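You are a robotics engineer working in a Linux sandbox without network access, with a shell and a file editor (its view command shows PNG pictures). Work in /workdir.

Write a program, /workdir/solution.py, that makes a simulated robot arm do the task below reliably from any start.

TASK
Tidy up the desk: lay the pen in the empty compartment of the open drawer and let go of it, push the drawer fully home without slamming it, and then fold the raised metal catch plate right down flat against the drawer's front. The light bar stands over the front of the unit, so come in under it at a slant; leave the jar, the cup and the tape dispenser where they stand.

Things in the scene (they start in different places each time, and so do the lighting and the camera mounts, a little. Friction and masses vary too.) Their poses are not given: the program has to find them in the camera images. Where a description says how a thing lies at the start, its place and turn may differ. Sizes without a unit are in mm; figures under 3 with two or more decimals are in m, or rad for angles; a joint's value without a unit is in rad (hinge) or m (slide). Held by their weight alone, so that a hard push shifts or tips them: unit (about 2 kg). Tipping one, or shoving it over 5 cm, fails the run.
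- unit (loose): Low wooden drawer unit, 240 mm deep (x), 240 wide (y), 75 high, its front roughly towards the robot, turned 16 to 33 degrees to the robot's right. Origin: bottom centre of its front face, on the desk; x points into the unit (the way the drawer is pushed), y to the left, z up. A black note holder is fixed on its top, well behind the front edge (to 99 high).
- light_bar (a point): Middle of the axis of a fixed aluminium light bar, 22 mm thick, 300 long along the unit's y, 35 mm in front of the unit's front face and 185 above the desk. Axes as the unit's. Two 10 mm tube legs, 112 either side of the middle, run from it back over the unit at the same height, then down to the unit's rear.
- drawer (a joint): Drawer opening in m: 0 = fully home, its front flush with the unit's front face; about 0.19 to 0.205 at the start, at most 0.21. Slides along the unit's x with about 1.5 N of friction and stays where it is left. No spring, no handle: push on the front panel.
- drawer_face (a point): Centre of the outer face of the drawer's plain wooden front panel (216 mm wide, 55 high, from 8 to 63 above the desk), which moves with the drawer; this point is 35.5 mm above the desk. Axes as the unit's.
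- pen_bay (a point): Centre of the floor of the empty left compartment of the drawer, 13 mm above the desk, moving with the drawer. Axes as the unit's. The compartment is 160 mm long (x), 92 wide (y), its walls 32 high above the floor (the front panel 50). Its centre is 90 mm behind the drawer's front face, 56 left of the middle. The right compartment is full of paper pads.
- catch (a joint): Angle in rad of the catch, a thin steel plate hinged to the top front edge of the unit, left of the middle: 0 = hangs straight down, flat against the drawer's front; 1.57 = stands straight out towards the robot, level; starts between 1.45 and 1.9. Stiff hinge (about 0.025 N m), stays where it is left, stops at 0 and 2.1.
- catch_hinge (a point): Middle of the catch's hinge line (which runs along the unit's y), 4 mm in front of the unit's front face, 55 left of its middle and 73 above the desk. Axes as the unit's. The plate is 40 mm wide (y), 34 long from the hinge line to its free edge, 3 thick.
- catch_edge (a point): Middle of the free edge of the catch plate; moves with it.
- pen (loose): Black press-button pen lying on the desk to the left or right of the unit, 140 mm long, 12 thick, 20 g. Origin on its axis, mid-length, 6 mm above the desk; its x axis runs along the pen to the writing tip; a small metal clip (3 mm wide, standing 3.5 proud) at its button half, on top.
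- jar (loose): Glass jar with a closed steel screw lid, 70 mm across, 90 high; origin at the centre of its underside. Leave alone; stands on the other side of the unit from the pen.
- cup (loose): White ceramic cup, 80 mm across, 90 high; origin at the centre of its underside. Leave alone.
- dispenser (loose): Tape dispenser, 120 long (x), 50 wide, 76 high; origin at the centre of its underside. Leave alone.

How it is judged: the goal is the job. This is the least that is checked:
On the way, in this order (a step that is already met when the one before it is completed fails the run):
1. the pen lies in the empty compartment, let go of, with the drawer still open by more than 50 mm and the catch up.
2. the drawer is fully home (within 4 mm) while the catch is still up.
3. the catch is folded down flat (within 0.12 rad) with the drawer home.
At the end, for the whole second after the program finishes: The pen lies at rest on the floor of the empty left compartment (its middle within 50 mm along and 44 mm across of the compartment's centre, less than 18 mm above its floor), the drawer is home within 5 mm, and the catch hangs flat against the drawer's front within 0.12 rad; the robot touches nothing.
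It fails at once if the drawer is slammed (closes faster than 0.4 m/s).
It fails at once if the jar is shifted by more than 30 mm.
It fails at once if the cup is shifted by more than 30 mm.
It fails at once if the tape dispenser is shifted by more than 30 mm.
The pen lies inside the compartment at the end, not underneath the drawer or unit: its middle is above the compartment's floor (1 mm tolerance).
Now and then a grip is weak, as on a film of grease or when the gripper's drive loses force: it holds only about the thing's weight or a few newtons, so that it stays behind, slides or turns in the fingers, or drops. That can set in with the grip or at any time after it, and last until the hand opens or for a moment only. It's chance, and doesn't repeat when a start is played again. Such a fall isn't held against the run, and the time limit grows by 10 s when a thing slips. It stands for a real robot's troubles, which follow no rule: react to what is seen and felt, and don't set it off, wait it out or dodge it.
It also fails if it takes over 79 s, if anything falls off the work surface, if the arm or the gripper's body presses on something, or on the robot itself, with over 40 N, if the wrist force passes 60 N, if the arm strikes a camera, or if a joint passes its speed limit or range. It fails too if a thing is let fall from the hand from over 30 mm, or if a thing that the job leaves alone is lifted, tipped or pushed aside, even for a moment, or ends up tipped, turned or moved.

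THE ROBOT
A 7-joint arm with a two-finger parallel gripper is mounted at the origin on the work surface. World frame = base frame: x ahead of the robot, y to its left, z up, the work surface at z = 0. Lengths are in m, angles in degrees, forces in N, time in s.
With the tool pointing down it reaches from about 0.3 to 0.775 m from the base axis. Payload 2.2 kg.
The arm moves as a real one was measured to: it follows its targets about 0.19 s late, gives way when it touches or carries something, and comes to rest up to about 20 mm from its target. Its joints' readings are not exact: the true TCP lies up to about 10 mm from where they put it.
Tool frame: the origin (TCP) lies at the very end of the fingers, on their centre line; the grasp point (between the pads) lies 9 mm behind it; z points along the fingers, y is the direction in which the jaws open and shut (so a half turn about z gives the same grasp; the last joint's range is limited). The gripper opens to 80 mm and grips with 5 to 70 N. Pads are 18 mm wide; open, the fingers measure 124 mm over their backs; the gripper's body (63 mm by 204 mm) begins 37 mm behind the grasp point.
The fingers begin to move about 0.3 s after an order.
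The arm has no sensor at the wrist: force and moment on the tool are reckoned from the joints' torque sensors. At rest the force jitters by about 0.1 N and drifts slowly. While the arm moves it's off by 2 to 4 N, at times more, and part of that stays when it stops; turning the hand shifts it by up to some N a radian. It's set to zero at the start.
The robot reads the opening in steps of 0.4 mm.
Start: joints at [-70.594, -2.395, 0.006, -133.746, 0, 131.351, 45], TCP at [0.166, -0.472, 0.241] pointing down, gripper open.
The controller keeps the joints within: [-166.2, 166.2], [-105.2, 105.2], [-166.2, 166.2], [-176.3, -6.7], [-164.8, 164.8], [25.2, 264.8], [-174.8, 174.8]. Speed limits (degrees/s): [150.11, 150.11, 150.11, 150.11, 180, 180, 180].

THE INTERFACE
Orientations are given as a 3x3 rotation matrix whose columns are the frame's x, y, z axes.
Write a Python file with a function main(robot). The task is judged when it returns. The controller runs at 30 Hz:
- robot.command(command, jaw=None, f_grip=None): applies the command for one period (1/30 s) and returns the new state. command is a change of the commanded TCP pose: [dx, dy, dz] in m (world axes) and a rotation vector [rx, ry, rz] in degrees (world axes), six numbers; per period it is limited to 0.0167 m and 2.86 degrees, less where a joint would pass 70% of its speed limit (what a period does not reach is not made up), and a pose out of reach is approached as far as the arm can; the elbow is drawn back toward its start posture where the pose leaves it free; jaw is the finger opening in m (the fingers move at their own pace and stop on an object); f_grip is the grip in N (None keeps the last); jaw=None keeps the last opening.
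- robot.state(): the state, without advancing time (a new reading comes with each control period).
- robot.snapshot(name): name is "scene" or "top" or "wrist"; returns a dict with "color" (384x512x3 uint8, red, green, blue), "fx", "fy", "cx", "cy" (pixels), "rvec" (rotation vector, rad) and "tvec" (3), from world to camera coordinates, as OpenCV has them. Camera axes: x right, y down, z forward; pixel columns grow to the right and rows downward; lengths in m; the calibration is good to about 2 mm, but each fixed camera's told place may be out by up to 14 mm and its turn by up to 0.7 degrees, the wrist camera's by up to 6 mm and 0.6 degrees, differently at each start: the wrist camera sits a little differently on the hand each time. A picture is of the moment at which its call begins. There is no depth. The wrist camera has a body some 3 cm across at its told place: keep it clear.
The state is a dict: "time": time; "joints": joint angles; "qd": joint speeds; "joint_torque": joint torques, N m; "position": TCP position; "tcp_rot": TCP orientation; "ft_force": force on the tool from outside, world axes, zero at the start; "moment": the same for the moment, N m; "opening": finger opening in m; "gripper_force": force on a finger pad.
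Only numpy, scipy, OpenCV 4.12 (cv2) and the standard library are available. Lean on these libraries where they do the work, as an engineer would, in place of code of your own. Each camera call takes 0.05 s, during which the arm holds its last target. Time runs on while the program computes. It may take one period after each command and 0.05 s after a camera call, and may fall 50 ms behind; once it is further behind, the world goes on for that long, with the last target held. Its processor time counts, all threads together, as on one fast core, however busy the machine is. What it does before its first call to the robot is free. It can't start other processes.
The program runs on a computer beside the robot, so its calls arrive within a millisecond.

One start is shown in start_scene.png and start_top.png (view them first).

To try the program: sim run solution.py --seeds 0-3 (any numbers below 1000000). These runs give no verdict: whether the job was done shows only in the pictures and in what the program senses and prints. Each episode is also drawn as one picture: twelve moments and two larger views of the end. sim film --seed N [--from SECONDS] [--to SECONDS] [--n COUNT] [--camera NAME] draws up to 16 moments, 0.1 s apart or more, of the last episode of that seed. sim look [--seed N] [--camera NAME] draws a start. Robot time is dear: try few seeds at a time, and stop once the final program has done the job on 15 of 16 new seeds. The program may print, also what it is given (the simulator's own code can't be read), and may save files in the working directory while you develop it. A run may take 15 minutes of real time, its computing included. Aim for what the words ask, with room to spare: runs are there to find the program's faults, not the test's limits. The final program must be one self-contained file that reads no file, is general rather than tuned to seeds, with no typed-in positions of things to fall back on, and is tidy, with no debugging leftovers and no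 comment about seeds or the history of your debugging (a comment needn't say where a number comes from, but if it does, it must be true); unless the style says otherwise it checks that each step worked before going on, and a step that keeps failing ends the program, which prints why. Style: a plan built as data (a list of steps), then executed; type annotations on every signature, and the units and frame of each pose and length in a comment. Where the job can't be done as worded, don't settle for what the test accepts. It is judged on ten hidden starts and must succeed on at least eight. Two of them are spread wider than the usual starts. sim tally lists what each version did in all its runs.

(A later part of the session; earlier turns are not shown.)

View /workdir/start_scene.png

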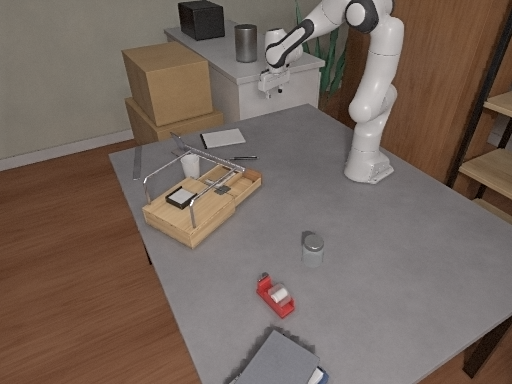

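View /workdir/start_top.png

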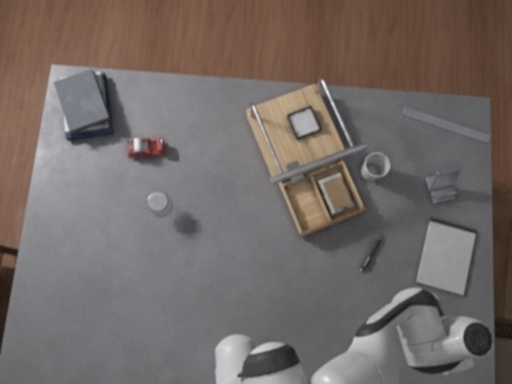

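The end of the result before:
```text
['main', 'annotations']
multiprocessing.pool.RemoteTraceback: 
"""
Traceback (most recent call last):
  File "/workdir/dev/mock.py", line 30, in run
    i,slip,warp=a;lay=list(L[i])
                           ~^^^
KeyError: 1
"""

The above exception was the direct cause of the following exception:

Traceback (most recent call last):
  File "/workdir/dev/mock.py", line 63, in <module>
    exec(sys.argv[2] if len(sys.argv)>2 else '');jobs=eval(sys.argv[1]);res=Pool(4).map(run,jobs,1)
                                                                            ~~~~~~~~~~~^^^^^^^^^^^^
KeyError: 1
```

```bash
cd /workdir && python3 dev/mock.py "[(i,None,None) for i in list(L)[:10]]+[(list(L)[3],3,None)]" | cut -c1-220 | tail -20
```

```text
(5, 3, None) 40.6 {} q4 21  [75. 49. 19.]  14.8 s  failed: carry the pen: the pen slipped out of the fingers 1
high []
time [40.6 46.9 59.9] margins [ 96.  55. 141.   6. 109.  15.   8.] {'bar': 9, 'cl': 12, 'unit': 3, 'pen': 2, 'armbar': 10, 'armcl': 60, 'armdesk': 50}
```

```bash
cd /workdir && sim run solution.py --seeds 200-203 2>&1 | cut -c1-200
```

```text
seed 200: ran (51.81 s, 2.02 s of it while the program computed)
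  peaks (forces smoothed over 0.04 s; joint_speed as a share of its limit): {'wrist_N': 9.81, 'joint_speed': 0.41}
  printed:
      5.2 s  done: find the unit
      7.0 s  done: find the pen
     12.6 s  done: grip the pen
     16.2 s  done: carry the pen
     21.4 s  done: lay the pen in the bay
      pen at 0, -9, 7 mm from the middle of the bay's floor
     26.3 s  done: see the pen lie in the bay
     31.1 s  done: push the drawer half way
     33.9 s  done: slant the hand
      drawer open 89.3 mm, catch at 102 degrees
     35.6 s  done: see the drawer part shut and the catch up
      drawer open 1.9 mm, catch at 100 degrees
     43.4 s  done: push the drawer home
      drawer open 1.9 mm, catch at -1 degrees
     50.5 s  done: fold the catch
    The desk is tidy.
seed 201: ran (53.47 s, 1.78 s of it while the program computed)
  peaks (forces smoothed over 0.04 s; joint_speed as a share of its limit): {'wrist_N': 8.21, 'joint_speed': 0.45}
  printed:
      5.3 s  done: find the unit
      8.5 s  done: find the pen
     14.2 s  done: grip the pen
     18.9 s  done: carry the pen
     23.9 s  done: lay the pen in the bay
      pen at 3, -7, 6 mm from the middle of the bay's floor
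     28.6 s  done: see the pen lie in the bay
     33.4 s  done: push the drawer half way
     36.2 s  done: slant the hand
      drawer open 88.0 mm, catch at 102 degrees
     37.8 s  done: see the drawer part shut and the catch up
      drawer open 2.1 mm, catch at 100 degrees
     45.2 s  done: push the drawer home
      drawer open 2.2 mm, catch at -1 degrees
     52.2 s  done: fold the catch
    The desk is tidy.
seed 202: ran (52.46 s, 2.44 s of it while the program computed)
  peaks (forces smoothed over 0.04 s; joint_speed as a share of its limit): {'wrist_N': 10.84, 'joint_speed': 0.4}
  printed:
      5.8 s  done: find the unit
      7.7 s  done: find the pen
     13.2 s  done: grip the pen
     16.7 s  done: carry the pen
     21.9 s  done: lay the pen in the bay
      pen at 3, -7, 3 mm from the middle of the bay's floor
     27.1 s  done: see the pen lie in the bay
     31.9 s  done: push the drawer half way
     34.7 s  done: slant the hand
      drawer open 88.9 mm, catch at 99 degrees
     36.1 s  done: see the drawer part shut and the catch up
      drawer open 1.3 mm, catch at 97 degrees
     43.9 s  done: push the drawer home
      drawer open 1.3 mm, catch at -1 degrees
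     51.2 s  done: fold the catch
    The desk is tidy.
seed 203: ran (55.08 s, 2.48 s of it while the program computed)
  peaks (forces smoothed over 0.04 s; joint_speed as a share of its limit): {'wrist_N': 8.01, 'joint_speed': 0.39}
  printed:
      6.6 s  done: find the unit
      9.1 s  done: find the pen
     15.1 s  done: grip the pen
     19.6 s  done: carry the pen
     24.8 s  done: lay the pen in the bay
      pen at 4, -6, 3 mm from the middle of the bay's floor
     30.0 s  done: see the pen lie in the bay
     34.9 s  done: push the drawer half way
     37.7 s  done: slant the hand
      drawer open 89.5 mm, catch at 109 degrees
     39.1 s  done: see the drawer part shut and the catch up
      drawer open 1.2 mm, catch at 107 degrees
     46.6 s  done: push the drawer home
      drawer open 1.8 mm, catch at 1 degrees
     53.8 s  done: fold the catch
    The desk is tidy.
seed 200 drawn, picture: /workdir/pics/film_29_200.png
seed 201 drawn, picture: /workdir/pics/film_29_201.png
seed 202 drawn, picture: /workdir/pics/film_29_202.png
seed 203 drawn, picture: /workdir/pics/film_29_203.png
4 run
```

View /workdir/pics/film_29_200.png

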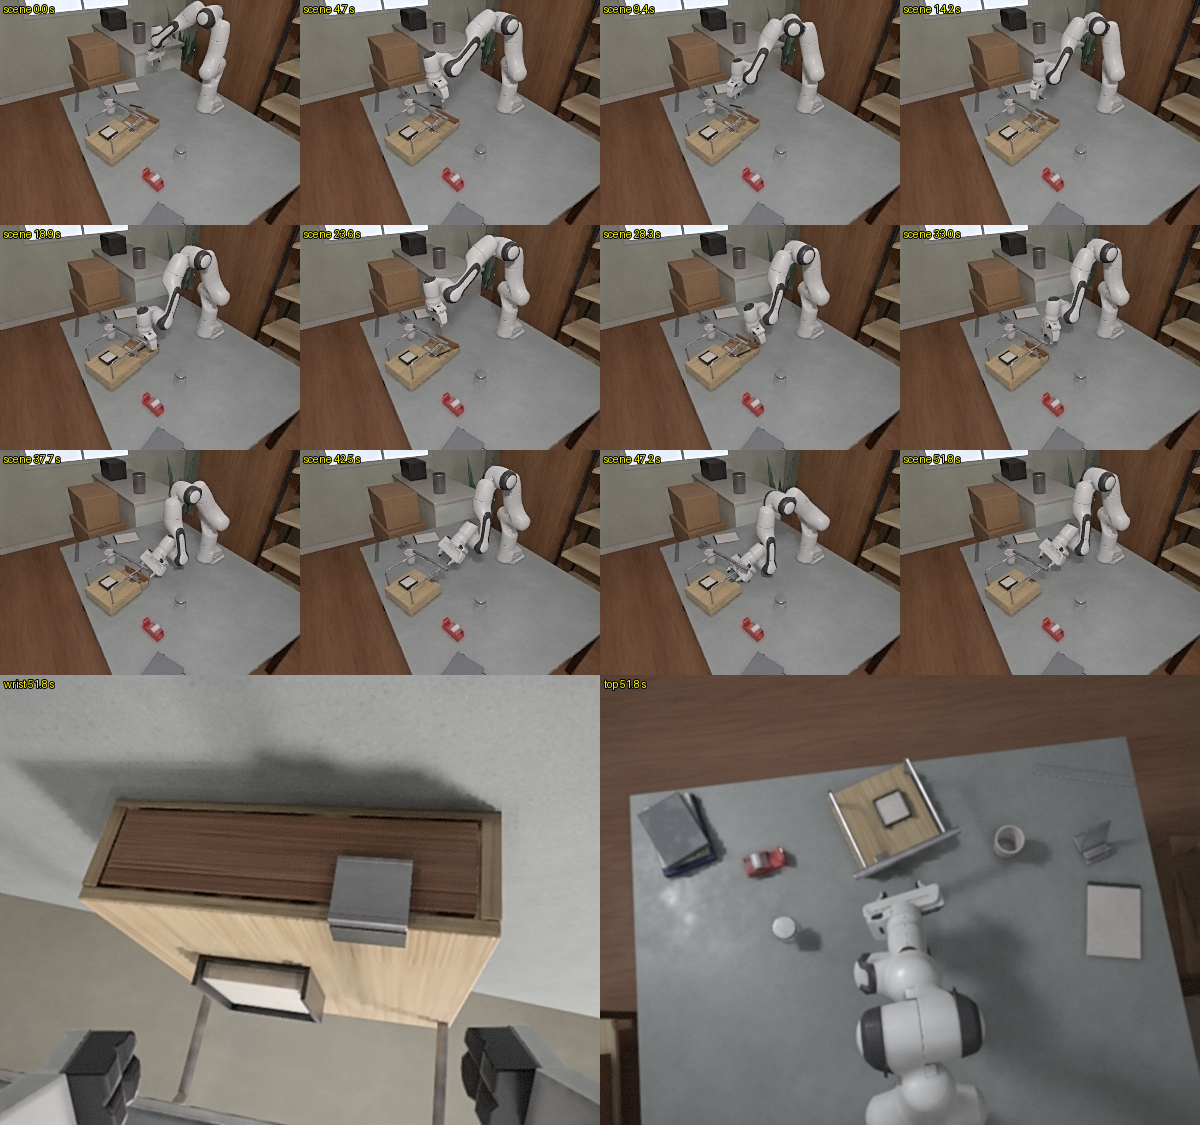

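```bash
cd /workdir && cat > dev/ends.py <<'EOF'
import sys,glob,cv2,numpy as np,os
rows=[]
for s in sys.argv[1:]:
    f=max(glob.glob(f'pics/film_*_{s}.png'),key=os.path.getmtime); im=cv2.imread(f)
    a=im[0:225,0:300]; b=im[450:675,900:1200]
    d=cv2.absdiff(a,b)
    left=np.vstack([a,b]); 
    left=cv2.resize(left,(300,450)); row=np.hstack([left,im[675:1125]])
    cv2.putText(row,s,(310,60),0,1.2,(0,255,255),2); rows.append(row)
cv2.imwrite('/tmp/ends.png',np.vstack(rows))
EOF
python3 dev/ends.py 201 202 203
```

View /tmp/ends.png

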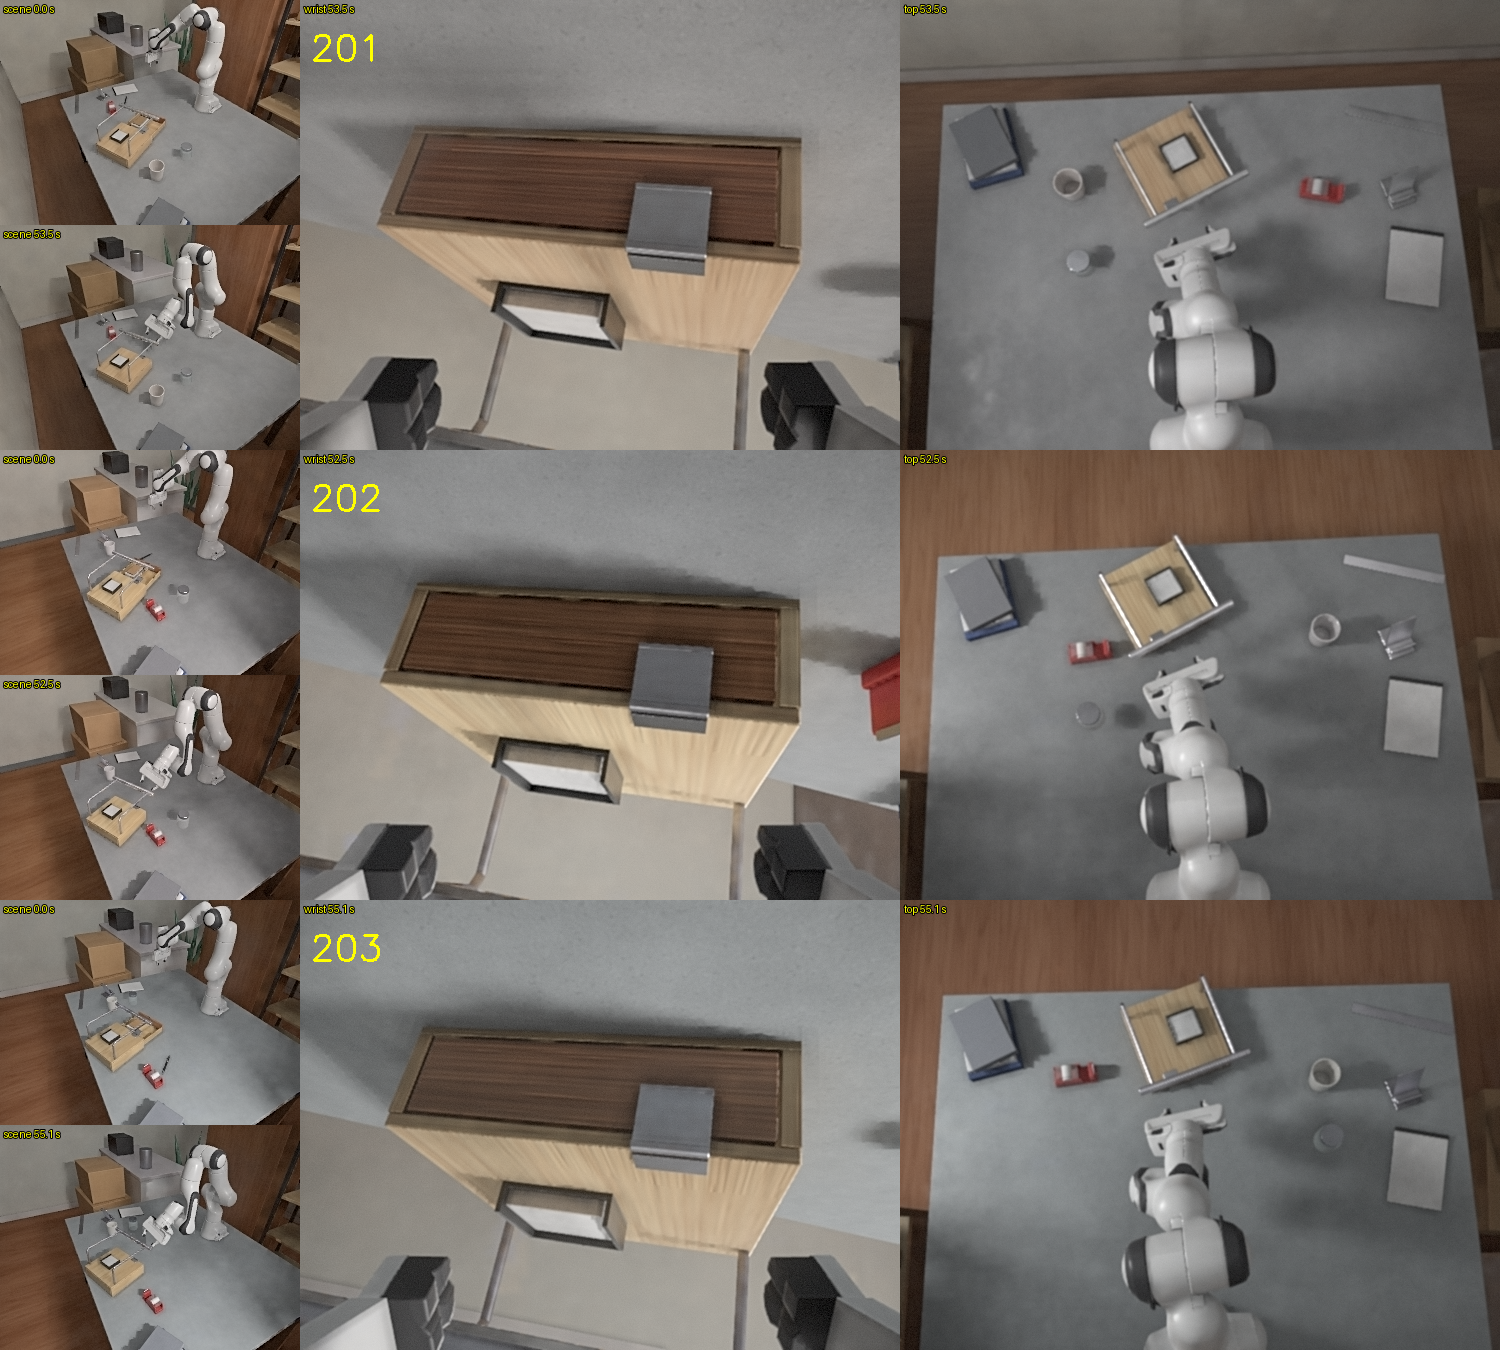

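```bash
cd /workdir && sim run solution.py --seeds 204-207 2>&1 | grep -v "done: \(find the unit\|grip\|carry\|lay\|slant\|push the drawer half\|see the drawer\)" | cut -c1-200; python3 dev/ends.py 204 205 206 207
```

```text
seed 204: ran (50.92 s, 2.3 s of it while the program computed)
  peaks (forces smoothed over 0.04 s; joint_speed as a share of its limit): {'wrist_N': 10.27, 'joint_speed': 0.47}
  printed:
      7.0 s  done: find the pen
      pen at 3, -8, 8 mm from the middle of the bay's floor
     26.0 s  done: see the pen lie in the bay
      drawer open 93.0 mm, catch at 93 degrees
      drawer open 1.6 mm, catch at 92 degrees
     42.8 s  done: push the drawer home
      drawer open 1.6 mm, catch at -1 degrees
     49.6 s  done: fold the catch
    The desk is tidy.
seed 205: ran (58.64 s, 2.16 s of it while the program computed)
  peaks (forces smoothed over 0.04 s; joint_speed as a share of its limit): {'wrist_N': 9.95, 'joint_speed': 0.4}
  printed:
     10.4 s  done: find the pen
      pen at 1, -5, 6 mm from the middle of the bay's floor
     33.2 s  done: see the pen lie in the bay
      drawer open 89.7 mm, catch at 92 degrees
      drawer open 0.9 mm, catch at 89 degrees
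     50.2 s  done: push the drawer home
      drawer open 1.8 mm, catch at 0 degrees
     57.3 s  done: fold the catch
    The desk is tidy.
seed 206: ran (53.19 s, 2.67 s of it while the program computed)
  peaks (forces smoothed over 0.04 s; joint_speed as a share of its limit): {'wrist_N': 7.58, 'joint_speed': 0.43}
  printed:
      8.1 s  done: find the pen
      pen at 6, -7, 9 mm from the middle of the bay's floor
     27.9 s  done: see the pen lie in the bay
      drawer open 87.4 mm, catch at 91 degrees
      drawer open 1.5 mm, catch at 90 degrees
     45.0 s  done: push the drawer home
      drawer open 1.9 mm, catch at -1 degrees
     51.9 s  done: fold the catch
    The desk is tidy.
seed 207: ran (55.73 s, 2.52 s of it while the program computed)
  peaks (forces smoothed over 0.04 s; joint_speed as a share of its limit): {'wrist_N': 8.96, 'joint_speed': 0.61}
  printed:
      7.8 s  done: find the pen
      pen at 0, -9, 6 mm from the middle of the bay's floor
     30.3 s  done: see the pen lie in the bay
      drawer open 88.6 mm, catch at 100 degrees
      drawer open 1.4 mm, catch at 100 degrees
     47.4 s  done: push the drawer home
      drawer open 2.0 mm, catch at -2 degrees
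     54.4 s  done: fold the catch
    The desk is tidy.
seed 204 drawn, picture: /workdir/pics/film_33_204.png
seed 205 drawn, picture: /workdir/pics/film_33_205.png
seed 206 drawn, picture: /workdir/pics/film_33_206.png
seed 207 drawn, picture: /workdir/pics/film_33_207.png
4 run
```

View /tmp/ends.png

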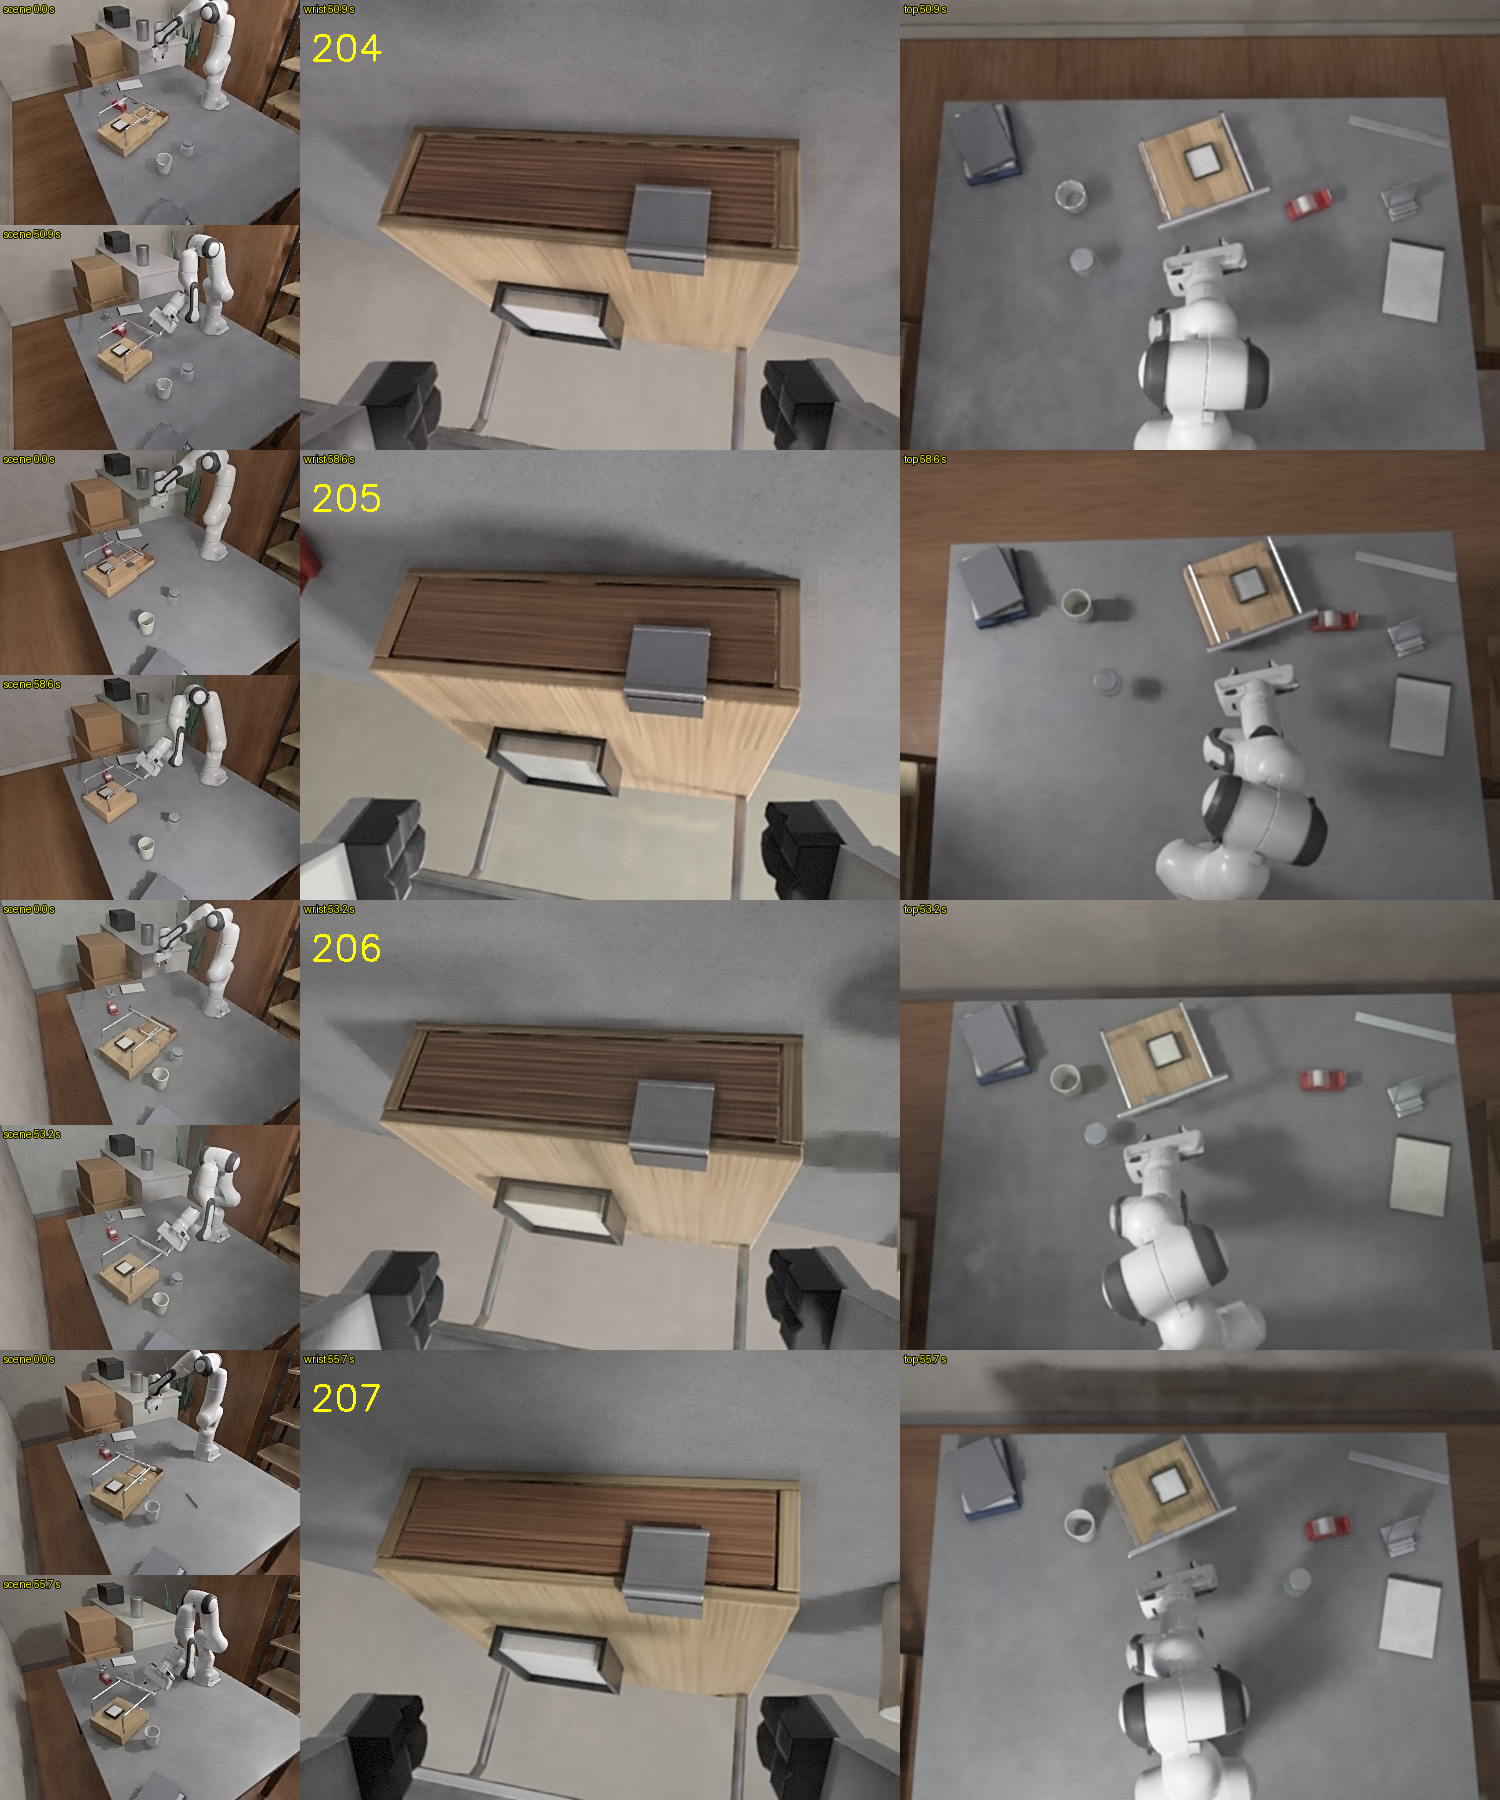

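```bash
cd /workdir && sim film --seed 206 --camera top --n 2 ; ls -t pics | head -2; python3 -c "
import cv2,glob,os
f=max(glob.glob('pics/*'),key=os.path.getmtime);print(f,cv2.imread(f).shape)"
```

```text
picture: /workdir/pics/part_1_206.png
part_1_206.png
film_33_207.png
pics/part_1_206.png (450, 1200, 3)
```

View /workdir/pics/part_1_206.png

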